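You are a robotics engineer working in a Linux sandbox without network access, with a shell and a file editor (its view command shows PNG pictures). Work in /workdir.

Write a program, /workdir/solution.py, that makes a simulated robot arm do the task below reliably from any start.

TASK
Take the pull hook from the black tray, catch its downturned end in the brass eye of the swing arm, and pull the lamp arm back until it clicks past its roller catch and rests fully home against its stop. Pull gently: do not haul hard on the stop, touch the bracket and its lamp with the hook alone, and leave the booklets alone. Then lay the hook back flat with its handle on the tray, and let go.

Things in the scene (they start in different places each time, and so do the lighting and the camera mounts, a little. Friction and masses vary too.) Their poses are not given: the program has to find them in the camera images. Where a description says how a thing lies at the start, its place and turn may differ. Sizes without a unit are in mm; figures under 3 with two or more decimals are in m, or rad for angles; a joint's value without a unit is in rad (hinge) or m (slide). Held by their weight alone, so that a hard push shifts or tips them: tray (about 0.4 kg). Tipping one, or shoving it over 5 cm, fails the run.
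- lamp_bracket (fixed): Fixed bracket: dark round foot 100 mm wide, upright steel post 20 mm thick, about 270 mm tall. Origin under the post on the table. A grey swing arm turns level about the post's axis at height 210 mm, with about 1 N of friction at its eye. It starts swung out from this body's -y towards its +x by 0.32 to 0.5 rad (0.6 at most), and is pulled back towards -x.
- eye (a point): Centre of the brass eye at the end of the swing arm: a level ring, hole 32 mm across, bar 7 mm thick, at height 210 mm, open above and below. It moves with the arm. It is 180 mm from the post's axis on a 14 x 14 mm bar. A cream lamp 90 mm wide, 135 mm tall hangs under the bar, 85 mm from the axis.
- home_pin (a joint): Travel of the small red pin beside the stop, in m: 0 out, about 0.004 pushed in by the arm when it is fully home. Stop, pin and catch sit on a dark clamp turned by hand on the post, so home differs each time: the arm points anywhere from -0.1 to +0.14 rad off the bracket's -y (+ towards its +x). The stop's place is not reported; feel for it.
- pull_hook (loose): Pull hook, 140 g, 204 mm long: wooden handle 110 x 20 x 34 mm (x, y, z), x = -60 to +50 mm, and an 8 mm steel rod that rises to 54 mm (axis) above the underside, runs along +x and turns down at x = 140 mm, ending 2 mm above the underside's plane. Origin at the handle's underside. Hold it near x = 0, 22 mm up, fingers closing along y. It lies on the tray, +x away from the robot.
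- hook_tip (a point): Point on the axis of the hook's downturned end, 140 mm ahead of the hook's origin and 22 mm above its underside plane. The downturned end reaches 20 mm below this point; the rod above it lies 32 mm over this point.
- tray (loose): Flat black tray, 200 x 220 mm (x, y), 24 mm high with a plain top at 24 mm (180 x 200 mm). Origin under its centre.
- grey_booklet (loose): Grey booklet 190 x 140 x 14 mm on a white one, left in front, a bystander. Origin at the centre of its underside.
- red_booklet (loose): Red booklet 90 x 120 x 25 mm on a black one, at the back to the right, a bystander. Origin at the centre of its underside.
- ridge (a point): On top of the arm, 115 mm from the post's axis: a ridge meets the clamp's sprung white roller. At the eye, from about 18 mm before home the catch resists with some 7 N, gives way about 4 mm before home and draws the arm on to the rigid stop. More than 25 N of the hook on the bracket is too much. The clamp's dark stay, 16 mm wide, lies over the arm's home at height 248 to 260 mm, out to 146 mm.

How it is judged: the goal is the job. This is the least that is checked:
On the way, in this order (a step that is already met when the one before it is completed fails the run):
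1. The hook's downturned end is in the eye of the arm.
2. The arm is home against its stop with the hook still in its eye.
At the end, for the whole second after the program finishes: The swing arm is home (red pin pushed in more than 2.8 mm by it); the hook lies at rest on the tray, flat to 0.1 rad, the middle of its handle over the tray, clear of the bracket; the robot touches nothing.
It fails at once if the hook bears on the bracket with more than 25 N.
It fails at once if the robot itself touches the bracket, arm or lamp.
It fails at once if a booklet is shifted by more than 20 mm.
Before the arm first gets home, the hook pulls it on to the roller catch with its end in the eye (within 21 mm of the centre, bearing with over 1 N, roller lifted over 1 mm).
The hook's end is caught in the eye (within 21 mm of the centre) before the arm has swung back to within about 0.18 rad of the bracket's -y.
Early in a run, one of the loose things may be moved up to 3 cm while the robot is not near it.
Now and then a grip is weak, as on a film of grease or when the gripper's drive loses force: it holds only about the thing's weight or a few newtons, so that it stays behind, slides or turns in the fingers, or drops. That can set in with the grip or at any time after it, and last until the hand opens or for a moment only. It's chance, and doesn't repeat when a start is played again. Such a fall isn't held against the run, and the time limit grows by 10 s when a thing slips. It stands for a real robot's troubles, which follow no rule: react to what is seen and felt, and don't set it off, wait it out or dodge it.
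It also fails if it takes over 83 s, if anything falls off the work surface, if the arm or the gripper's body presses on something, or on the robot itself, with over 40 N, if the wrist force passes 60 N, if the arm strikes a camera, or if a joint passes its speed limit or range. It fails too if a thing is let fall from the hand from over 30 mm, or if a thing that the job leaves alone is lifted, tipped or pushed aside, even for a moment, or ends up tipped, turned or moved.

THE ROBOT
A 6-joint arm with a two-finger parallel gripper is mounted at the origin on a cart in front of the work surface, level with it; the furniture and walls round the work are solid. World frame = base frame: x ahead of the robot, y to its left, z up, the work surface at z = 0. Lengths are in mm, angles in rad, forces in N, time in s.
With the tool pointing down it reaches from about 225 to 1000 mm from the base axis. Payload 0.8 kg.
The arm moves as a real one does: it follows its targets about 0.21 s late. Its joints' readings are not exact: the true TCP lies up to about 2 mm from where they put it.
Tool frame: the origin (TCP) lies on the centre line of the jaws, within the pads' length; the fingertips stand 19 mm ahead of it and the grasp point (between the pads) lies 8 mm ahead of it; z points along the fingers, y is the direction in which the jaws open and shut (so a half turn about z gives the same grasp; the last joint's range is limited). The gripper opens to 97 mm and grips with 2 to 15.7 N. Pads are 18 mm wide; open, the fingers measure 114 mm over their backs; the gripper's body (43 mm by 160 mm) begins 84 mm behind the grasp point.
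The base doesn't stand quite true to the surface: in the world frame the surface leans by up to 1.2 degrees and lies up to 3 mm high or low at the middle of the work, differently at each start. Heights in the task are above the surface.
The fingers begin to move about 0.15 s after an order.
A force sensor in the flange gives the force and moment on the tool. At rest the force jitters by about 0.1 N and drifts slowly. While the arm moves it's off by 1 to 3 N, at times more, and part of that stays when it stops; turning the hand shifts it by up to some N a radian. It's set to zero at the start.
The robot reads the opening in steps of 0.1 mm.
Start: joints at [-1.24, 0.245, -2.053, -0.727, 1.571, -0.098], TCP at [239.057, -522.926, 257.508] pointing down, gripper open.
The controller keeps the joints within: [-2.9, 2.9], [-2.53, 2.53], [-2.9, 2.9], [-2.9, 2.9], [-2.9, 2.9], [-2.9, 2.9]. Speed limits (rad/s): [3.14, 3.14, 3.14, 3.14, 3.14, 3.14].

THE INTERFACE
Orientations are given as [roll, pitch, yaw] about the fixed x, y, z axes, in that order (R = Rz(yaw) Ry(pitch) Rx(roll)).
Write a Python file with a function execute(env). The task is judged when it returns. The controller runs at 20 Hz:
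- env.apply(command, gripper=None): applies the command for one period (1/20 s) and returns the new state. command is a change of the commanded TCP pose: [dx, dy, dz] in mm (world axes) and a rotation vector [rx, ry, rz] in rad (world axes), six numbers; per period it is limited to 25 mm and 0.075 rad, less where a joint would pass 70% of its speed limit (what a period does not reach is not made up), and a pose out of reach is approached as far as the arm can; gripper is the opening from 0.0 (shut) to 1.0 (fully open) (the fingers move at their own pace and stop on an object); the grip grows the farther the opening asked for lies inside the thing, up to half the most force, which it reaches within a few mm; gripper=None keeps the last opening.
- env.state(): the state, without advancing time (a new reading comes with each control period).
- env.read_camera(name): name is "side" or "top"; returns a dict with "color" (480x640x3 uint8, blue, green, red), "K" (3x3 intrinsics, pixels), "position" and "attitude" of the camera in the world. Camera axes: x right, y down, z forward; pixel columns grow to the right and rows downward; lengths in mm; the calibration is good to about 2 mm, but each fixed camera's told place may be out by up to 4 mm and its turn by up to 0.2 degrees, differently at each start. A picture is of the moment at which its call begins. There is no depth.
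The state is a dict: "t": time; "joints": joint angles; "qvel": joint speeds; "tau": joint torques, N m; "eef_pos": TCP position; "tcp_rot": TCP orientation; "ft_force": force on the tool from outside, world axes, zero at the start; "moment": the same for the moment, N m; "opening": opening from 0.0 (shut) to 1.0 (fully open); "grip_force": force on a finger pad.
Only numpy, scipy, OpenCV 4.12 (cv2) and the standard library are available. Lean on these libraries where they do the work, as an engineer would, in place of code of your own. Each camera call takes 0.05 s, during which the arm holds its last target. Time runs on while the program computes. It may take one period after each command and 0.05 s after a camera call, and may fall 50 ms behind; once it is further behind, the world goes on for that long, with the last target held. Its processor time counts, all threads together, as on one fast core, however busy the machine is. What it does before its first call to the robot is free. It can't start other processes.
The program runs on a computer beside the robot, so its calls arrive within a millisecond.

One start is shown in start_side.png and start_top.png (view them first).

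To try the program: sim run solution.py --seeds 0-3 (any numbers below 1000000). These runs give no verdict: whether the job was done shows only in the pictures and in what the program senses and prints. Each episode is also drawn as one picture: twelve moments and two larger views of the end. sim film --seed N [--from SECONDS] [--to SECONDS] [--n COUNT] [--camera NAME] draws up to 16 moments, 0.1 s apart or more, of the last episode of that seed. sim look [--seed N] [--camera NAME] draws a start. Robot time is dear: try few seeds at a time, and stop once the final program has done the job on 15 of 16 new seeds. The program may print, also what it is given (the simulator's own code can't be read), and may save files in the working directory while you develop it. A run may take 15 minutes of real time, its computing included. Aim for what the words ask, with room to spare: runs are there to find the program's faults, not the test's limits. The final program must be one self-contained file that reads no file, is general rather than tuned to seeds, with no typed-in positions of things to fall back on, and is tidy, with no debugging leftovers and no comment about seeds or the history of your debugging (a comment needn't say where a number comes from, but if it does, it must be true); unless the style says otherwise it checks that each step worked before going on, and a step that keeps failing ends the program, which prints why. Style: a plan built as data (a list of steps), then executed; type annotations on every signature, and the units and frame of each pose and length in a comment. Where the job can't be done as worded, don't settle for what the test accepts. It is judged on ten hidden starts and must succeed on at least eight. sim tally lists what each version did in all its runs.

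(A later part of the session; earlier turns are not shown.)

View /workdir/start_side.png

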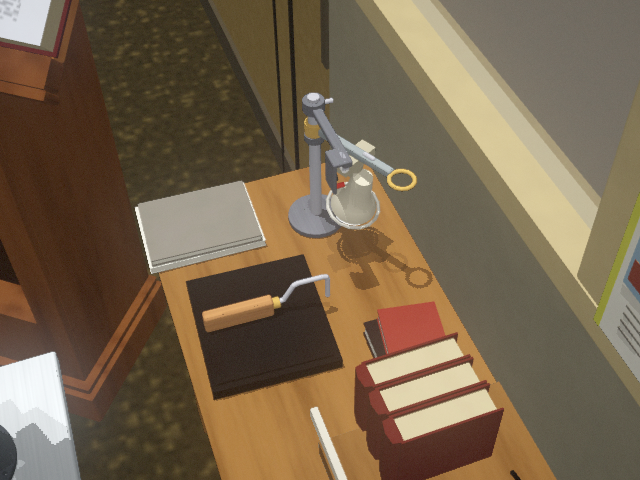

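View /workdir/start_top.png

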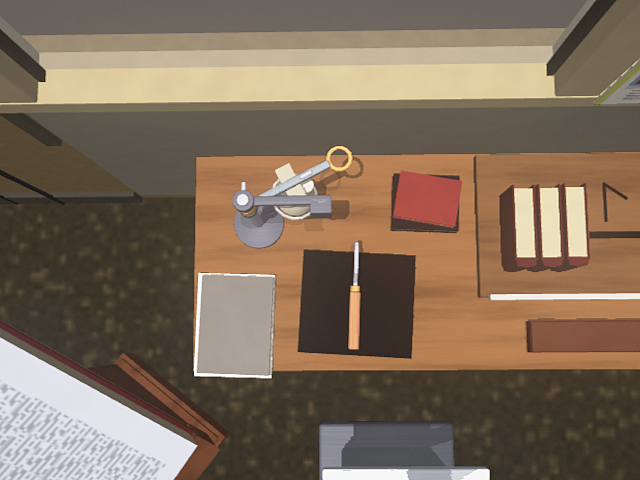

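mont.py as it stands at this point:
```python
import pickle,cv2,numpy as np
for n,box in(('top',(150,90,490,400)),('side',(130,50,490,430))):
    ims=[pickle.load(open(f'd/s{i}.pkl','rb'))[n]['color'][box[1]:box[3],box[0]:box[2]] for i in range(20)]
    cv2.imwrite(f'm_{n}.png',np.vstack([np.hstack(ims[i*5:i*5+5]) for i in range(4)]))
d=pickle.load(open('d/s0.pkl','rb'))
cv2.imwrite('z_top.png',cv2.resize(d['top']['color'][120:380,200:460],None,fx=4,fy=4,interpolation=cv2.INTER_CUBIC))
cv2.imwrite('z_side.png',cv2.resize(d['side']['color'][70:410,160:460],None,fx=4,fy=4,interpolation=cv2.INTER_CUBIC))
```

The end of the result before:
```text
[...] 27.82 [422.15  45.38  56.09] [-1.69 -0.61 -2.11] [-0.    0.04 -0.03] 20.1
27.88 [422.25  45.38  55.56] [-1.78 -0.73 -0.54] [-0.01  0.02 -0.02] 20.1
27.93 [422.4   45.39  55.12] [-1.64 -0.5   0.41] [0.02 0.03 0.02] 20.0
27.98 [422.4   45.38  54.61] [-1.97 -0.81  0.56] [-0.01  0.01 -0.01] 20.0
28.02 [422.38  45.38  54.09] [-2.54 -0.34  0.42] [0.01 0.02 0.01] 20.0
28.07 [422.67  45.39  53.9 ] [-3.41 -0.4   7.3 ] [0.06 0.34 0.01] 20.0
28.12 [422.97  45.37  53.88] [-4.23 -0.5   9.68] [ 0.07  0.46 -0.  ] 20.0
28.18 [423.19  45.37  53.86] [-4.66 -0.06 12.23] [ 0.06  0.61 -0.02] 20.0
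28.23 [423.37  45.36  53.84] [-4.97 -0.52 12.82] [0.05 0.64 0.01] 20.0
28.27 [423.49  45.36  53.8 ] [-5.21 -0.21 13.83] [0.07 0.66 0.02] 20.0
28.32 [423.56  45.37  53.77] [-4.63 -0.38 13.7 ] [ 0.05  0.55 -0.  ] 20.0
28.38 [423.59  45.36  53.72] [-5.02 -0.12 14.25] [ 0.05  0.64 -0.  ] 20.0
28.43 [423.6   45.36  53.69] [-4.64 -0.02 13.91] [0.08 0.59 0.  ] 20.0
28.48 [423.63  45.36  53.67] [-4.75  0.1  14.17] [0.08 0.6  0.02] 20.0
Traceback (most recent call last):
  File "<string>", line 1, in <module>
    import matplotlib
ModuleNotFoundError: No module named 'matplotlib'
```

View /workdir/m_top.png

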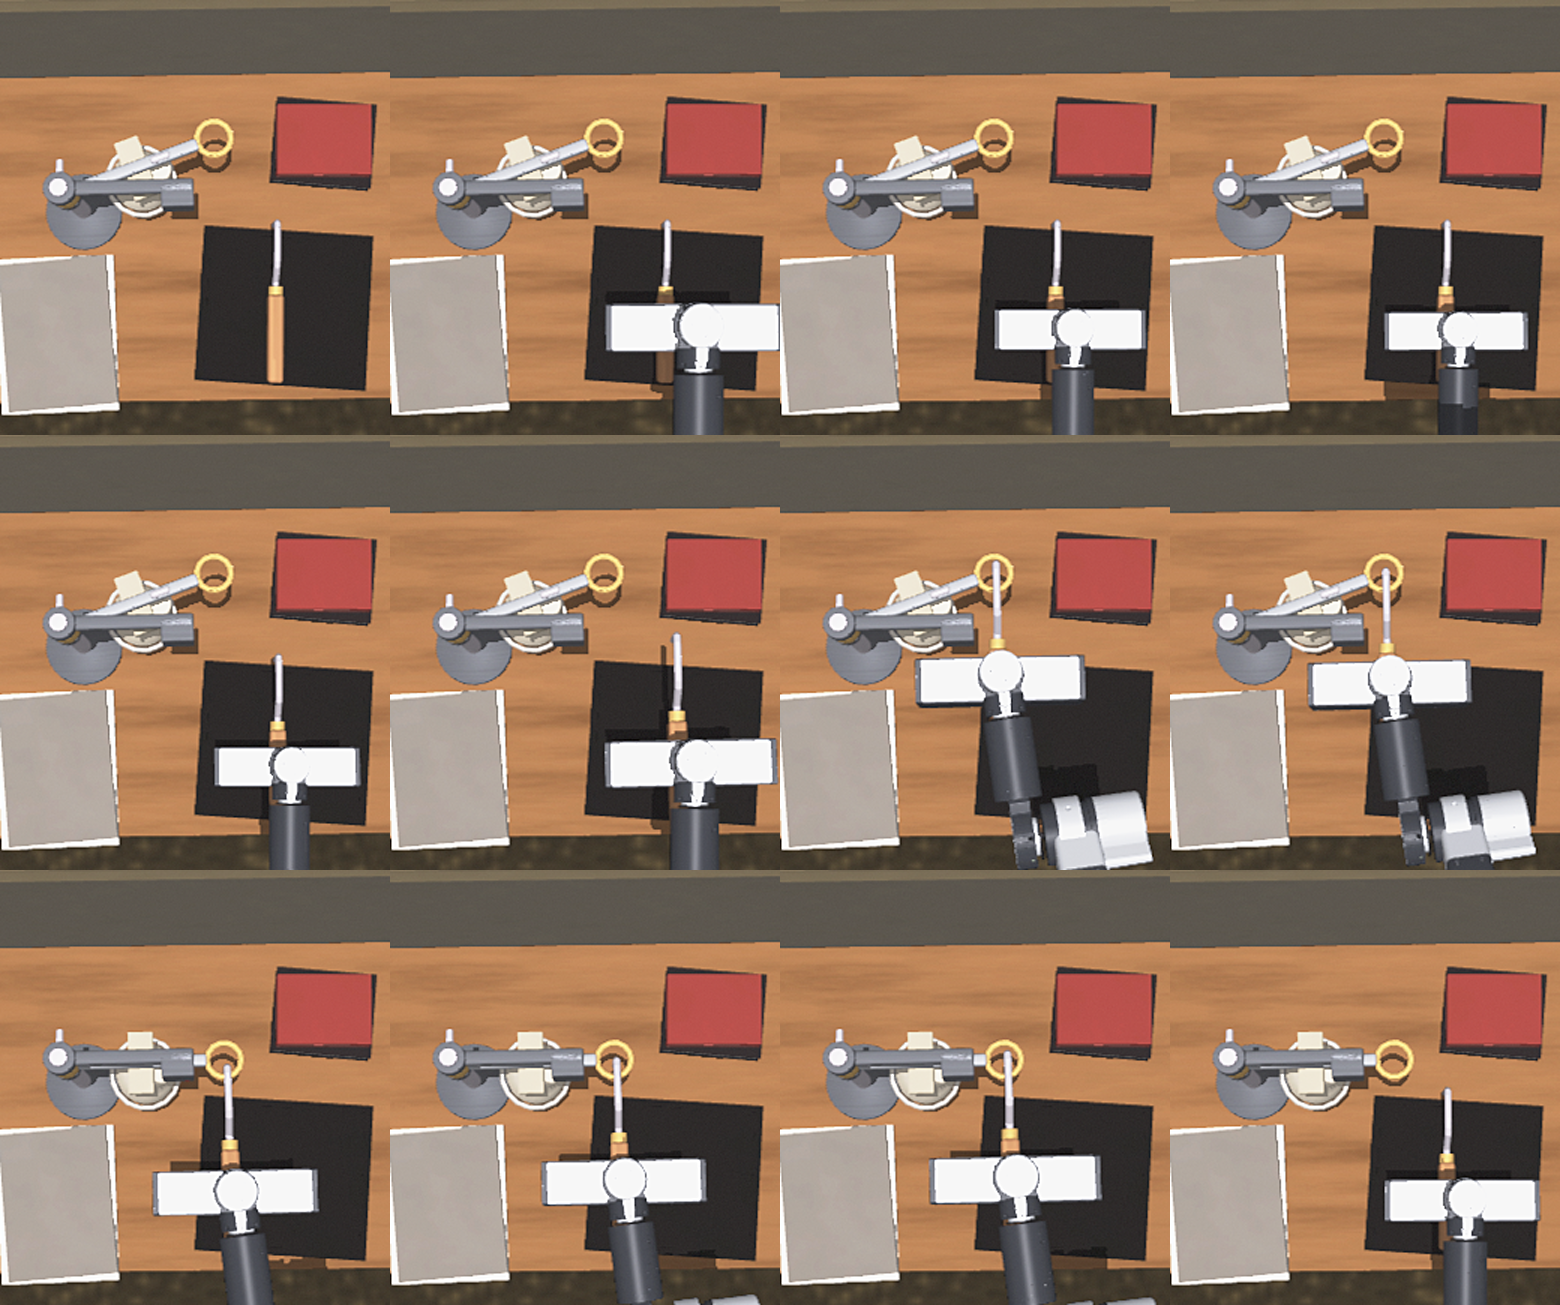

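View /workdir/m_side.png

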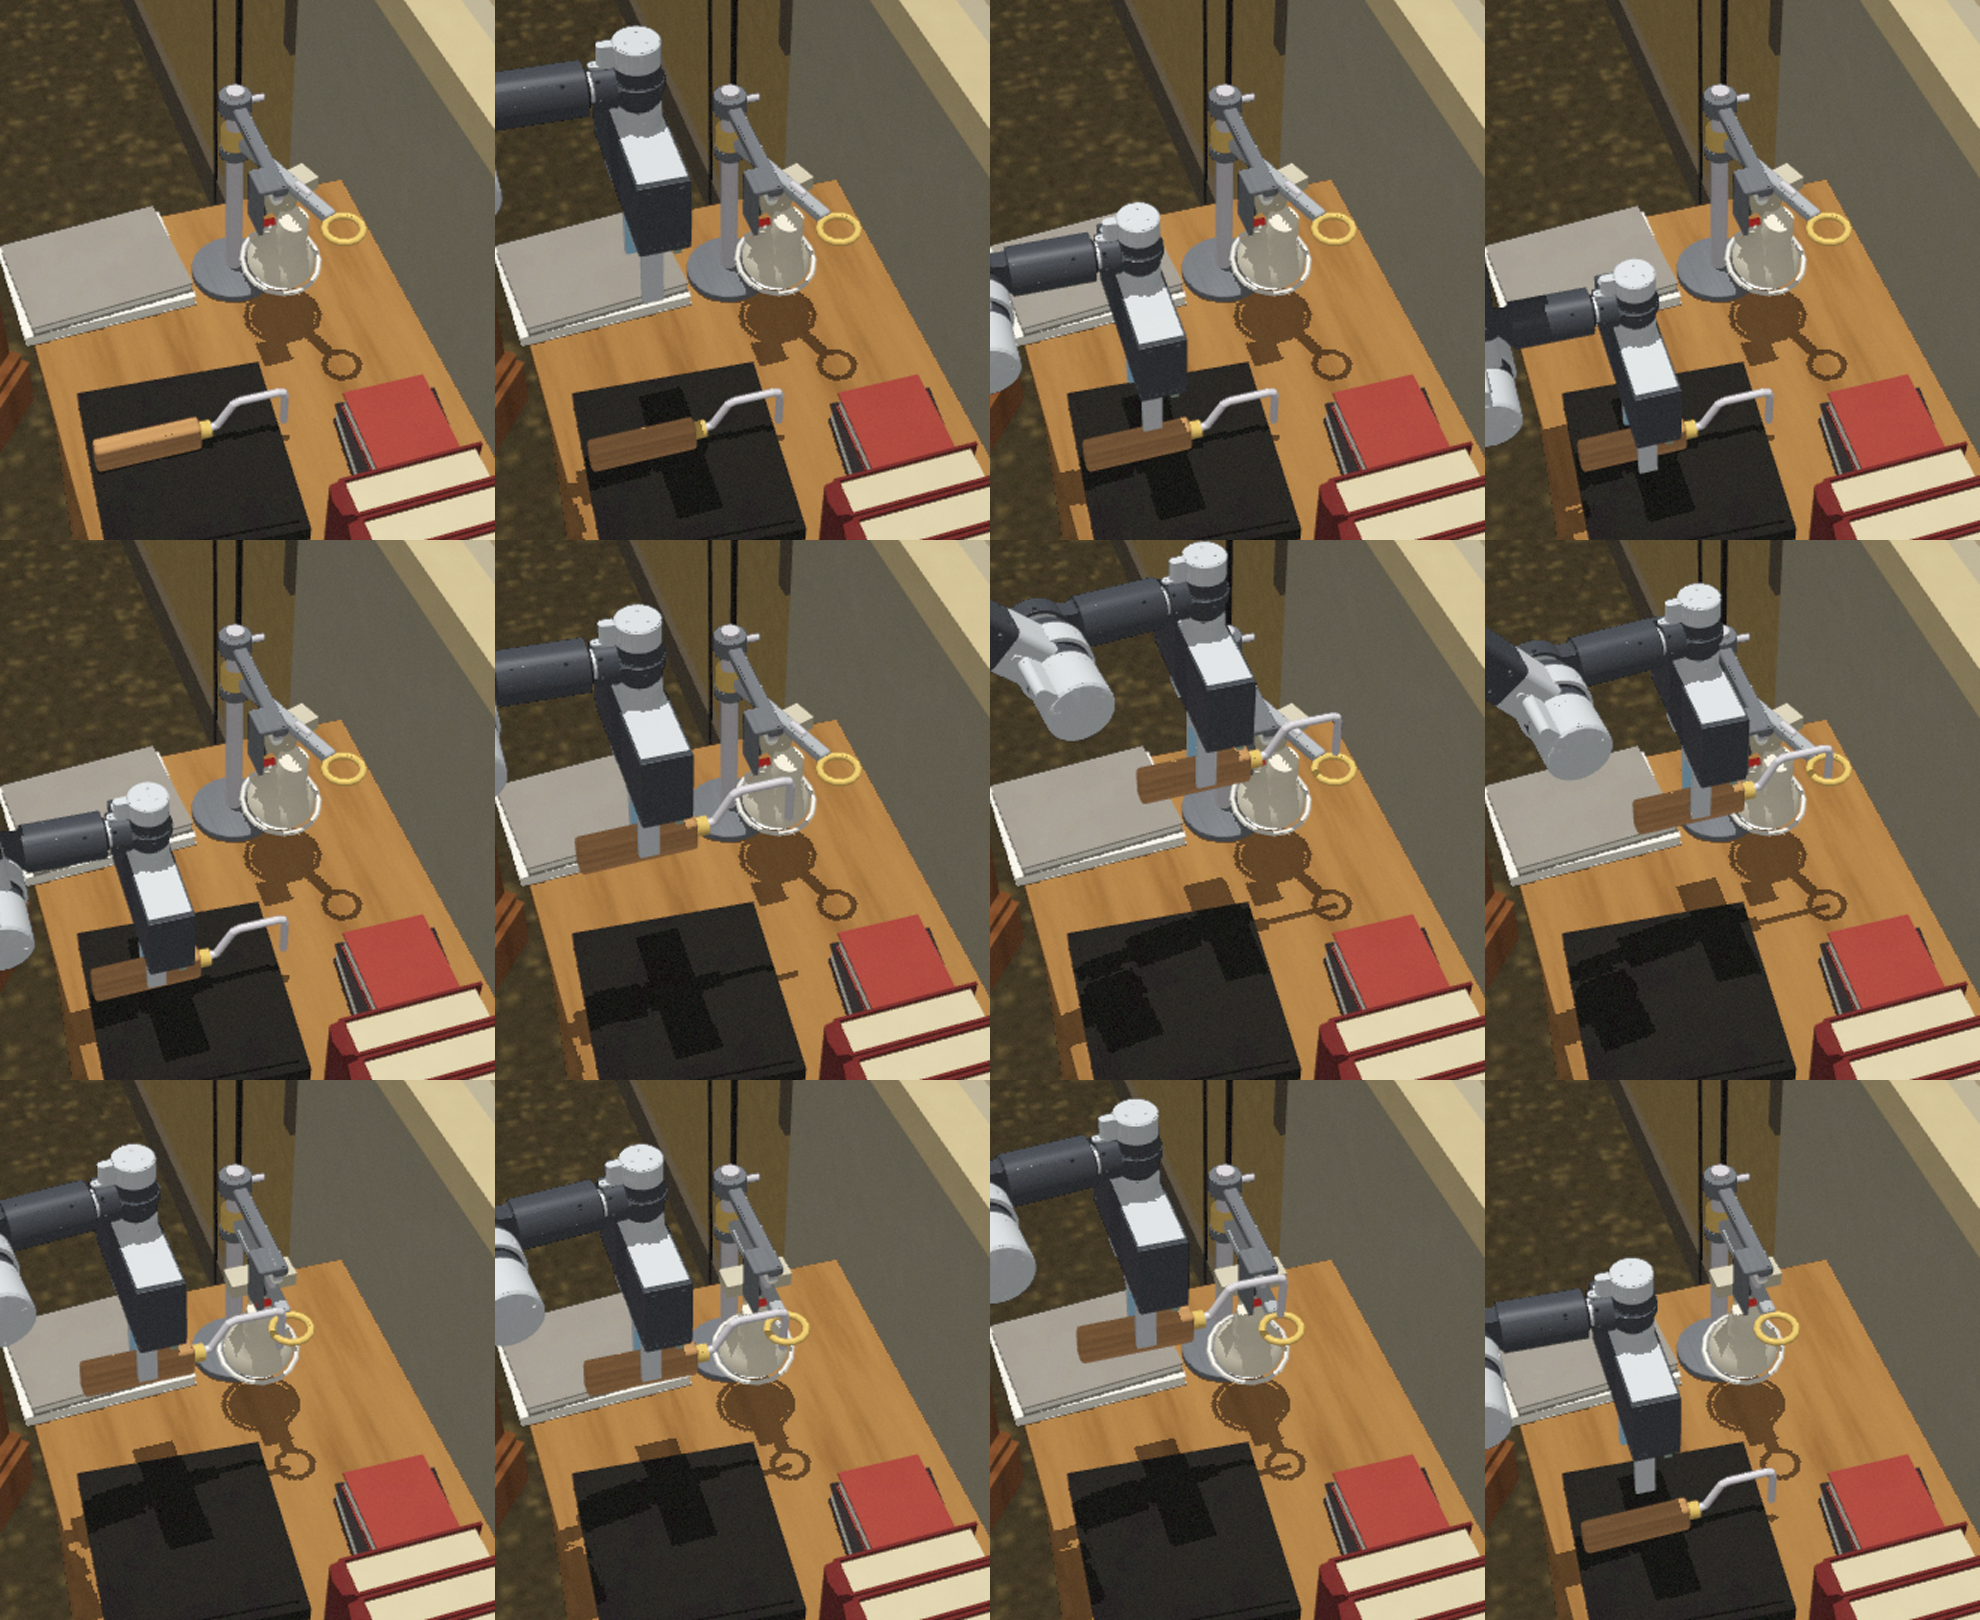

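```bash
cd /workdir; cat > a_vision.py <<'E'
"""Pull a lamp's swing arm home with a hook, then lay the hook back on its tray.

Lengths are in mm, angles in rad, forces in N and times in s.  Positions and poses are
in the world (robot base) frame unless a comment names another one.  The hook frame has
its origin under the handle, x towards the downturned end and z up.  A "swing" is an
angle about the post, from world -y towards world +x.
"""
from dataclasses import dataclass
from typing import Any, Callable, Optional, Sequence

import cv2
import numpy as np
from scipy.spatial.transform import Rotation

Array = np.ndarray
UP = np.array([0.0, 0.0, 1.0])

# Bracket: mm, heights above the work surface, radii from the post's axis.
EYE_HEIGHT, ARM_RADIUS = 210.0, 180.0
RING_RADIUS = 19.5  # mm, from the eye's centre to the middle of its bar
EYE_PLAY = 12.0  # mm, from the eye's centre to the axis of a rod bearing on its bar
POST_HEIGHT, STAY_HEIGHT, STAY_RADIUS = 270.0, 259.0, 146.0
LAMP_RADIUS, LAMP_HALF_WIDTH = 85.0, 45.0

# Tray: mm, in its own frame.
TRAY_HALF, TRAY_HEIGHT = np.array([100.0, 110.0]), 24.0

# Hook: mm, in the hook frame.
HANDLE_ENDS = np.array([[-60.0, 0.0, 17.0], [50.0, 0.0, 17.0]])
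HANDLE_HALF = np.array([0.0, 10.0, 17.0])  # half of its cross-section
FERRULE = np.array([55.5, 0.0, 21.0])
ROD_CORNERS = np.array([[65.0, 0.0, 21.0], [87.0, 0.0, 54.0], [140.0, 0.0, 54.0], [140.0, 0.0, 2.0]])
HOOK_TIP = np.array([140.0, 0.0, 22.0])
HOOK_GRIP = np.array([4.0, 0.0, 20.0])

# The part of the world that is searched: lowest x and y, and extent, mm.
MAP_ORIGIN, MAP_SIZE = np.array([250.0, -250.0]), (600, 750)


@dataclass(frozen=True)
class Pose:
    """A frame's origin (mm) and orientation in its parent frame."""

    pos: Array
    rot: Rotation

    def __matmul__(self, other: "Pose") -> "Pose":
        return Pose(self.point(other.pos), self.rot * other.rot)

    def inverse(self) -> "Pose":
        return Pose(-self.rot.inv().apply(self.pos), self.rot.inv())

    def point(self, local: Array) -> Array:
        return self.pos + self.rot.apply(local)

    def shifted(self, offset: Array) -> "Pose":
        return Pose(self.pos + offset, self.rot)

    def at_height(self, z: float) -> "Pose":
        return self.shifted((z - self.pos[2]) * UP)

    def axis(self, index: int) -> Array:
        return self.rot.as_matrix()[:, index]

    def yaw(self) -> float:
        return float(np.arctan2(self.axis(0)[1], self.axis(0)[0]))

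    def lean(self) -> float:
        return float(np.arccos(np.clip(self.axis(2)[2], -1.0, 1.0)))


def turn(axis: str, angle: float) -> Rotation:
    return Rotation.from_euler(axis, angle)


def pose_through(local: Array, target: Array, rot: Rotation) -> Pose:
    """The pose with orientation `rot` whose point `local` lies at the world point `target`."""
    return Pose(target - rot.apply(local), rot)


class StepFailed(Exception):
    """A step did not have the effect it should have."""


def require(condition: bool, reason: str) -> None:
    if not condition:
        raise StepFailed(reason)


# ---------------------------------------------------------------------------- vision


class View:
    """One picture, its camera, and per-pixel likeness (0 to 1) to the materials sought."""

    def __init__(self, shot: dict, shift: Array) -> None:
        self.position = np.asarray(shot["position"]) + shift  # mm, world
        self.matrix = shot["K"] @ Rotation.from_euler("xyz", shot["attitude"]).as_matrix().T
        self.color = shot["color"].astype(np.float32)
        blue, green, red = cv2.split(self.color)
        warmth = (red - blue) / (red + 10)
        yellowness = (green - (red + blue) / 2) / (red + 30)
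        self.grey = (blue + green + red) / 765
        self.dark = ramp(red, 135, 75)
        self.brass = ramp(yellowness, 0.04, 0.13) * ramp(red, 90, 130)
        self.steel = ramp(warmth, 0.25, 0.08) * ramp(blue, 60, 110)
        self.wood = ramp(warmth, 0.25, 0.4) * ramp(abs(yellowness), 0.14, 0.07) * ramp(red, 60, 95)

    def project(self, points: Array) -> Array:
        homogeneous = (points - self.position) @ self.matrix.T
        return (homogeneous[..., :2] / homogeneous[..., 2:]).astype(np.float32)

    def plan_view(self, image: Array, height: float) -> Array:
        """`image` laid on the level plane at `height`: 1 mm a pixel, columns x, rows y."""
        plane = np.column_stack([np.eye(3)[:, :2], np.append(MAP_ORIGIN, height) - self.position])
        return cv2.warpPerspective(image, self.matrix @ plane, MAP_SIZE,
                                   flags=cv2.INTER_LINEAR | cv2.WARP_INVERSE_MAP)

    def slide(self, point: Array, height: float) -> Array:
        """The point at `height` on the line of sight through `point`."""
        ray = point - self.position
        return self.position + ray * (height - self.position[2]) / ray[2]

    def across_sight(self, point: Array) -> Array:
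        """The matrix that keeps what lies across the line of sight through `point`."""
        ray = point - self.position
        return np.eye(3) - np.outer(ray, ray) / (ray @ ray)


Views = tuple[View, View]  # top, side


def ramp(value: Array, zero: float, one: float) -> Array:
    return np.clip((value - zero) / (one - zero), 0, 1)


def sample(image: Array, pixels: Array) -> Array:
    return cv2.remap(image, pixels, None, cv2.INTER_LINEAR)


def contrast(image: Array, inside: Array, outside: Array) -> Array:
    """Mean of `image` under the mask `inside` less that under `outside`, at every pixel."""
    return cv2.filter2D(image, -1, (inside / inside.sum() - outside / outside.sum()).astype(np.float32))


def peak(response: Array, height: float) -> tuple[Array, float]:
    """World position and value of the maximum of a plan view taken at `height`."""
    _, value, _, cell = cv2.minMaxLoc(response)
    return np.append(MAP_ORIGIN + cell, height), value


def triangulate(views: Views, points: Sequence[Array]) -> Array:
    """The point nearest to each view's line of sight through its entry of `points`."""
    across = [view.across_sight(point) for view, point in zip(views, points)]
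    return np.linalg.solve(sum(across), sum(a @ view.position for a, view in zip(across, views)))


def find_eye(view: View, height: float) -> Array:
    radius = np.hypot(*np.mgrid[-30:31, -30:31])
    ring = np.exp(-((radius - RING_RADIUS) / 3.5) ** 2)
    eye, strength = peak(contrast(view.plan_view(view.brass, height), ring, ring < 0.1), height)
    require(strength > 0.25, "the brass eye is not in sight")
    return eye


def find_post(top: View, eye: Array) -> Array:
    """The post's axis at the eye's height, from its bright end in the dark clamp."""
    height = eye[2] + POST_HEIGHT - EYE_HEIGHT
    radius = np.hypot(*np.mgrid[-20:21, -20:21])
    core, collar = radius < 9, (radius > 12) & (radius < 17)
    response = contrast(top.plan_view(top.grey, height), core, collar)
    response *= cv2.blur(top.plan_view(top.steel, height), (25, 25))
    reach = np.zeros_like(response)
    cv2.circle(reach, np.rint(eye[:2] - MAP_ORIGIN).astype(int).tolist(), int(ARM_RADIUS), 1.0, 16)
    post, strength = peak(response * reach, eye[2])
    require(strength > 0.08, "the bracket's post is not in sight")
    return post


def find_stay(top: View, post: Array) -> float:
    """Swing of the clamp's stay, which lies over the arm's home: a grey bar with two edges."""
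    swings = np.arange(-0.45, 0.45, 0.003)
    outward = np.column_stack([np.sin(swings), -np.cos(swings), 0 * swings])[:, None]
    line = post + (STAY_HEIGHT - EYE_HEIGHT) * UP + outward * np.arange(24.0, STAY_RADIUS - 4, 2)[:, None]
    beside = {offset: top.project(line + offset * np.cross(UP, outward)) for offset in (-10, -6, 0, 6, 10)}
    metal = top.steel * ramp(top.grey, 0.78, 0.64)
    score = 0.3 * sample(metal, beside[0])
    for inner, outer in ((-6, -10), (6, 10)):
        score += sample(metal, beside[inner]) * edge_strength(top, beside[inner], beside[outer])
    score = score.mean(axis=1)
    require(score.max() > 0.5, "the clamp's stay is not in sight")
    return float(swings[score.argmax()])


def find_tray(top: View) -> Pose:
    """Pose of the tray's top, from the part of its dark outline that is in sight."""
    dark = top.plan_view(top.dark, TRAY_HEIGHT)[::2, ::2]
    y, x = np.mgrid[-160:161:2, -160:161:2]
    found = []
    for yaw in np.arange(-0.4, 0.41, 0.04):
        beyond = np.maximum(abs(x * np.cos(yaw) + y * np.sin(yaw)) - TRAY_HALF[0],
                            abs(y * np.cos(yaw) - x * np.sin(yaw)) - TRAY_HALF[1])
        _, strength, _, cell = cv2.minMaxLoc(contrast(dark, abs(beyond + 8) < 8, abs(beyond - 5) < 5))
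        found.append((strength, cell, yaw))
    strength, cell, yaw = max(found)
    require(strength > 0.3, "the tray is not in sight")
    return Pose(np.append(MAP_ORIGIN + 2 * np.array(cell), TRAY_HEIGHT), turn("z", yaw))


def edge_strength(view: View, inner: Array, outer: Array) -> Array:
    """How much (0 to 1) the colour differs between paired pixels."""
    difference = cv2.absdiff(sample(view.color, inner), sample(view.color, outer)) @ np.ones(3, np.float32)
    return difference / (difference + 80)


def hook_likeness(view: View, origins: Array, matrices: Array) -> Array:
    """How well (0 to 1) each of many hook poses matches the picture's colours and edges."""
    sight = np.einsum("ni,nij->nj", origins - view.position, matrices)  # hook frame

    def pixels(local: Array) -> Array:
        return view.project(origins[:, None] + local @ matrices.transpose(0, 2, 1))

    def border(material: Array, inner: Array, outer: Array) -> Array:
        inside = pixels(inner)
        return (sample(material, inside) * (0.3 + 0.7 * edge_strength(view, inside, pixels(outer)))).mean(axis=1)

    def bar(material: Array, start: Array, end: Array, half: Array, inset: float, outset: float) -> Array:
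        normal = np.cross(end - start, sight + (start + end) / 2)[:, None]
        normal /= np.linalg.norm(normal, axis=2, keepdims=True)
        width = abs(normal) @ half[:, None]
        count = int(np.linalg.norm(end - start) / 10)
        axis = np.tile(np.linspace(start, end, 2 * count + 1)[1::2], (2, 1))
        normal = normal * np.repeat([1.0, -1.0], count)[:, None]
        return border(material, axis + normal * (width - inset), axis + normal * (width + outset))

    rod = sum(bar(view.steel, start, end, np.zeros(3), -1.5, 6.0)
              for start, end in zip(ROD_CORNERS, ROD_CORNERS[1:]))
    handle = bar(view.wood, *HANDLE_ENDS, HANDLE_HALF, 3.0, 1.5)
    section = np.array([[0.0, 5.0, 0.0], [0.0, -5.0, 0.0], [0.0, 0.0, 5.0], [0.0, 0.0, -5.0]])
    along = np.array([3.0, 0.0, 0.0])
    butt = border(view.wood, HANDLE_ENDS[0] + section + along, HANDLE_ENDS[0] + section - 2 * along)
    ferrule = sample(view.brass, pixels(FERRULE + np.vstack([section - along, section + along]))).mean(axis=1)
    return 0.16 * rod + 0.3 * handle + 0.06 * butt + 0.16 * ferrule


def rate_hooks(views: Views, ferrules: Array, rots: Rotation) -> Array:
    matrices = rots.as_matrix()
    return np.mean([hook_likeness(view, ferrules - matrices @ FERRULE, matrices) for view in views], axis=0)


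def fit_hook(views: Views, guess: Pose, spread: Sequence[float], pivot: Array = FERRULE,
             count: int = 200) -> tuple[Pose, float]:
    """Best hook pose near `guess` and its likeness, by a cross-entropy search.

    `spread` is the doubt along (mm) and about (rad) the hook's axes through `pivot` (hook frame).
    """
    random = np.random.default_rng(0)
    elite = np.zeros((1, 6))
    for shrink in 0.62 ** np.arange(8):
        trials = np.vstack([elite, random.choice(elite, count) + random.normal(size=(count, 6)) * spread * shrink])
        rots = guess.rot * Rotation.from_rotvec(trials[:, 3:])
        scores = rate_hooks(views, guess.point(pivot + trials[:, :3]) + rots.apply(FERRULE - pivot), rots)
        elite = trials[np.argsort(-scores)[:8]]
    best = np.median(elite, axis=0)
    rot = guess.rot * Rotation.from_rotvec(best[3:])
    return pose_through(pivot, guess.point(pivot + best[:3]), rot), float(scores.max())


def brass_spots(view: View) -> list[Array]:
    """A world point on the line of sight to each small patch of brass."""
    _, _, stats, centres = cv2.connectedComponentsWithStats((view.brass > 0.5).astype(np.uint8))
    return [view.position + np.linalg.solve(view.matrix, np.append(centre, 1.0))
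            for centre, area in zip(centres, stats[:, cv2.CC_STAT_AREA]) if 12 < area < 250]


def find_hook(views: Views) -> tuple[Pose, float]:
    """Pose and likeness of the hook, however it lies, starting from its brass ferrule."""
    rots = Rotation.from_euler("xyz", [(roll, pitch, yaw)
                                       for roll in (0.0, -np.pi / 2, np.pi / 2)
                                       for pitch in np.arange(-1.35, 0.5, 0.15)
                                       for yaw in np.arange(-np.pi, np.pi, 0.08)])
    fits = []
    side_spots = brass_spots(views[1])
    for top_spot in brass_spots(views[0]):
        for side_spot in side_spots:
            ferrule = triangulate(views, (top_spot, side_spot))
            miss = np.linalg.norm(views[0].slide(top_spot, ferrule[2]) - ferrule)
            cell = ferrule[:2] - MAP_ORIGIN
            if miss < 4 and -10 < ferrule[2] < EYE_HEIGHT and np.all((cell > 0) & (cell < MAP_SIZE)):
                scores = rate_hooks(views, ferrule, rots)
                fits += [fit_hook(views, pose_through(FERRULE, ferrule, rots[index]), (2, 2, 2, 0.15, 0.06, 0.04))
                         for index in np.argsort(-scores)[:2] if scores[index] > 0.28]
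    require(bool(fits), "the hook is not in sight")
    return max(fits, key=lambda fit: fit[1])
E
cat > t1.py <<'E'
from a_vision import *
import pickle,time
np.set_printoptions(suppress=True,precision=2,linewidth=200)
def draw(v,polys,box,k=2):
    im=cv2.resize(v.color.astype(np.uint8)[box[1]:box[3],box[0]:box[2]],None,fx=k,fy=k,interpolation=cv2.INTER_CUBIC)
    for P in polys: cv2.polylines(im,[np.rint(((v.project(np.array(P))-box[:2]+.5)*k-.5)*16).astype(np.int32)],False,(0,255,0),1,cv2.LINE_AA,4)
    return im
def hp(h): return [h.point(np.vstack([FERRULE,ROD_CORNERS])),h.point(np.array([[-60,-10,0],[50,-10,0],[50,-10,34],[50,10,34],[-60,10,34],[-60,-10,34],[-60,-10,0.]]))]
def cal(d):
    vs=View(d['top'],0),View(d['side'],0);e=[find_eye(v,210) for v in vs];E=triangulate(vs,e)
    return E,[v.across_sight(p)@(E-v.position) for v,p in zip(vs,e)]
if __name__=='__main__':
  out=[]
  for i in range(20):
    d=pickle.load(open(f'd/s{i}.pkl','rb'));E,sh=cal(d);t0=time.process_time();vs=View(d['top'],sh[0]),View(d['side'],sh[1]);t1=time.process_time()
    P=find_post(vs[0],E);a=find_stay(vs[0],P);T=find_tray(vs[0]);t2=time.process_time();h,s=find_hook(vs);t3=time.process_time()
    print(i,P,'R %.1f a %.2f home %.3f'%(np.linalg.norm(E-P),np.arctan2(E[0]-P[0],P[1]-E[1]),a),T.pos[:2],h.pos,h.rot.as_euler('xyz'),'%.2f'%s,np.diff([t0,t1,t2,t3]))
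    out.append(draw(vs[0],hp(h)+[[P+49*UP,P+49*UP+146*np.array([np.sin(a),-np.cos(a),0])],T.point(np.array([[1,1,0],[1,-1,0],[-1,-1,0],[-1,1,0],[1,1,0]])*[100,110,0.])],(190,125,470,365),1.4))
  cv2.imwrite('o.png',np.vstack([np.hstack(out[i*5:i*5+5]) for i in range(4)]))
  st,im=pickle.load(open('d/x3.pkl','rb'));E,sh=cal({'top':im[0][2],'side':im[1][2]})
  for k in range(0,len(im),2):
    vs=View(im[k][2],sh[0]),View(im[k+1][2],sh[1]);s=im[k][1];tcp=Pose(s['eef_pos'],Rotation.from_euler('xyz',s['tcp_rot']));t0=time.process_time()
    if k<8 or k==22: h,sc=find_hook(vs)
    else: h,sc=fit_hook(vs,tcp@rel,(4,1.5,3,0.0,.06,.01),HOOK_GRIP)
    rel=tcp.inverse()@h;e=find_eye(vs[0],E[2]);
    if k==0:P=find_post(vs[0],E)
    print(k//2,rel.pos,h.rot.as_euler('xyz'),'%.2f %.2fs'%(sc,time.process_time()-t0),h.point(HOOK_TIP)-e,'%.3f'%np.arctan2(e[0]-P[0],P[1]-e[1]))
E
OMP_NUM_THREADS=1 OPENBLAS_NUM_THREADS=1 python3 t1.py
```

View /workdir/o.png

```text
0 [612.   303.   211.92] R 181.6 a 0.42 home 0.072 [466.  66.] [444.85  34.3   25.88] [-0.01 -0.01 -0.21] 0.85 [0.01 0.11 0.09]
1 [606.   327.   200.52] R 181.0 a 0.41 home 0.042 [494.  28.] [472.28  40.93  18.26] [-0.03  0.02  0.07] 0.80 [0.01 0.11 0.18]
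2 [629.   332.   215.64] R 179.2 a 0.39 home 0.036 [472.  96.] [442.61  78.08  26.6 ] [ 0.02 -0.02  0.13] 0.83 [0.   0.1  0.09]
3 [579. 290. 210.] R 181.3 a 0.35 home 0.021 [454.  32.] [421.48  44.73  20.13] [-0.01 -0.03 -0.03] 0.81 [0.   0.11 0.09]
4 [629.   336.   209.53] R 180.2 a 0.38 home -0.045 [488.  52.] [465.39  59.57  26.28] [-0.01  0.    0.18] 0.84 [0.   0.11 0.1 ]
5 [654.   229.   211.14] R 178.1 a 0.30 home -0.036 [476.   6.] [449.64 -11.33  25.5 ] [0.01 0.   0.39] 0.80 [0.   0.11 0.09]
6 [630.  220.  215.7] R 179.5 a 0.48 home 0.051 [478.  24.] [437.78  64.98  35.05] [0.   0.02 0.21] 0.83 [0.   0.1  0.09]
7 [632.   227.   213.13] R 180.1 a 0.35 home 0.084 [490.  52.] [453.61  41.84  24.77] [-0.01 -0.01 -0.05] 0.84 [0.   0.11 0.09]
8 [607.   271.   203.94] R 181.0 a 0.50 home 0.033 [468.  70.] [429.68  59.65  19.93] [-0.03  0.   -0.19] 0.84 [0.   0.11 0.09]
9 [628.   302.   208.84] R 180.4 a 0.47 home 0.138 [484.  38.] [451.69  12.21  27.63] [-0.01  0.02  0.19] 0.82 [0.   0.11 0.09]
10 [642.   218.   213.89] R 178.8 a 0.37 home -0.111 [472.  64.] [447.96  55.71  33.18] [-0.01  0.02  0.24] 0.82 [0.   0.11 0.1 ]
11 [638.   237.   215.12] R 179.9 a 0.31 home 0.072 [452. 102.] [416.73 113.52  25.97] [ 0.01 -0.02 -0.11] 0.84 [0.   0.11 0.1 ]
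12 [628.   329.   212.55] R 180.9 a 0.36 home -0.066 [478.  88.] [433.7   96.28  21.65] [-0.   -0.02 -0.08] 0.83 [0.   0.11 0.1 ]
13 [634.   305.   209.28] R 179.7 a 0.30 home 0.108 [486.  42.] [444.4   71.31  26.31] [-0.01  0.02  0.06] 0.85 [0.   0.11 0.1 ]
14 [605.  277.  204.8] R 182.2 a 0.47 home 0.075 [482.  60.] [456.52  32.3   17.46] [-0.03 -0.01  0.15] 0.85 [0.   0.12 0.2 ]
15 [642.   273.   204.76] R 180.4 a 0.37 home -0.111 [476.  42.] [447.75  75.13  19.18] [0.   0.   0.36] 0.83 [0.01 0.12 0.11]
16 [622.   288.   213.44] R 180.7 a 0.42 home -0.096 [470.  46.] [430.38  67.23  29.54] [-0.02  0.    0.17] 0.86 [0.   0.12 0.1 ]
17 [631.   289.   206.13] R 180.9 a 0.35 home -0.027 [468.  70.] [433.63  89.85  16.63] [ 0.  -0.   0.2] 0.84 [0.   0.11 0.14]
18 [595.   336.   216.06] R 179.3 a 0.46 home 0.000 [468.  64.] [432.28  95.85  25.01] [ 0.01 -0.02  0.16] 0.85 [0.   0.11 0.1 ]
19 [646.   231.   207.79] R 180.4 a 0.34 home 0.042 [478.  62.] [456.38  63.83  17.3 ] [-0.01 -0.01  0.15] 0.85 [0.   0.12 0.1 ]
0 [-439.39 -401.7   237.4 ] [-0.01 -0.02 -0.03] 0.81 0.14s [ -81.25  -79.71 -164.24] 0.355
1 [ -0.87   0.1  280.99] [ 0.01 -0.03 -0.03] 0.67 0.12s [ -81.36  -79.29 -164.03] 0.355
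2 [ -2.07   0.36 102.44] [-0.   -0.03 -0.03] 0.69 0.11s [ -81.4   -79.43 -164.08] 0.355
3 [-0.56  0.1  35.2 ] [-0.   -0.03 -0.04] 0.65 0.12s [ -81.15  -79.52 -164.16] 0.355
4 [-0.78  1.86 35.24] [-0.   -0.04 -0.03] 0.65 0.04s [ -83.01  -80.24 -143.19] 0.355
5 [-0.19  2.19 34.42] [-0.   -0.04  0.  ] 0.63 0.04s [-81.27 -76.43  47.79] 0.355
6 [-0.87  1.58 35.5 ] [-0.   -0.04  0.  ] 0.61 0.04s [-1.72 -1.95 42.38] 0.355
7 [-0.18  1.08 35.74] [-0.   -0.03 -0.  ] 0.59 0.04s [-0.59 -1.63 -0.63] 0.355
8 [ 0.65  1.81 34.99] [-0.   -0.02  0.02] 0.63 0.04s [-10.42  -3.23   0.98] 0.017
9 [-0.56  2.95 33.45] [-0.    0.01  0.02] 0.61 0.04s [-3.02 -3.1  -3.64] 0.017
10 [-0.26  2.03 35.05] [-0.    0.01  0.02] 0.64 0.04s [-1.73 -2.98 38.76] 0.017
11 [  3.8    2.43 130.61] [-0.02 -0.04 -0.03] 0.69 0.12s [ -18.44  -70.37 -163.96] 0.017
```

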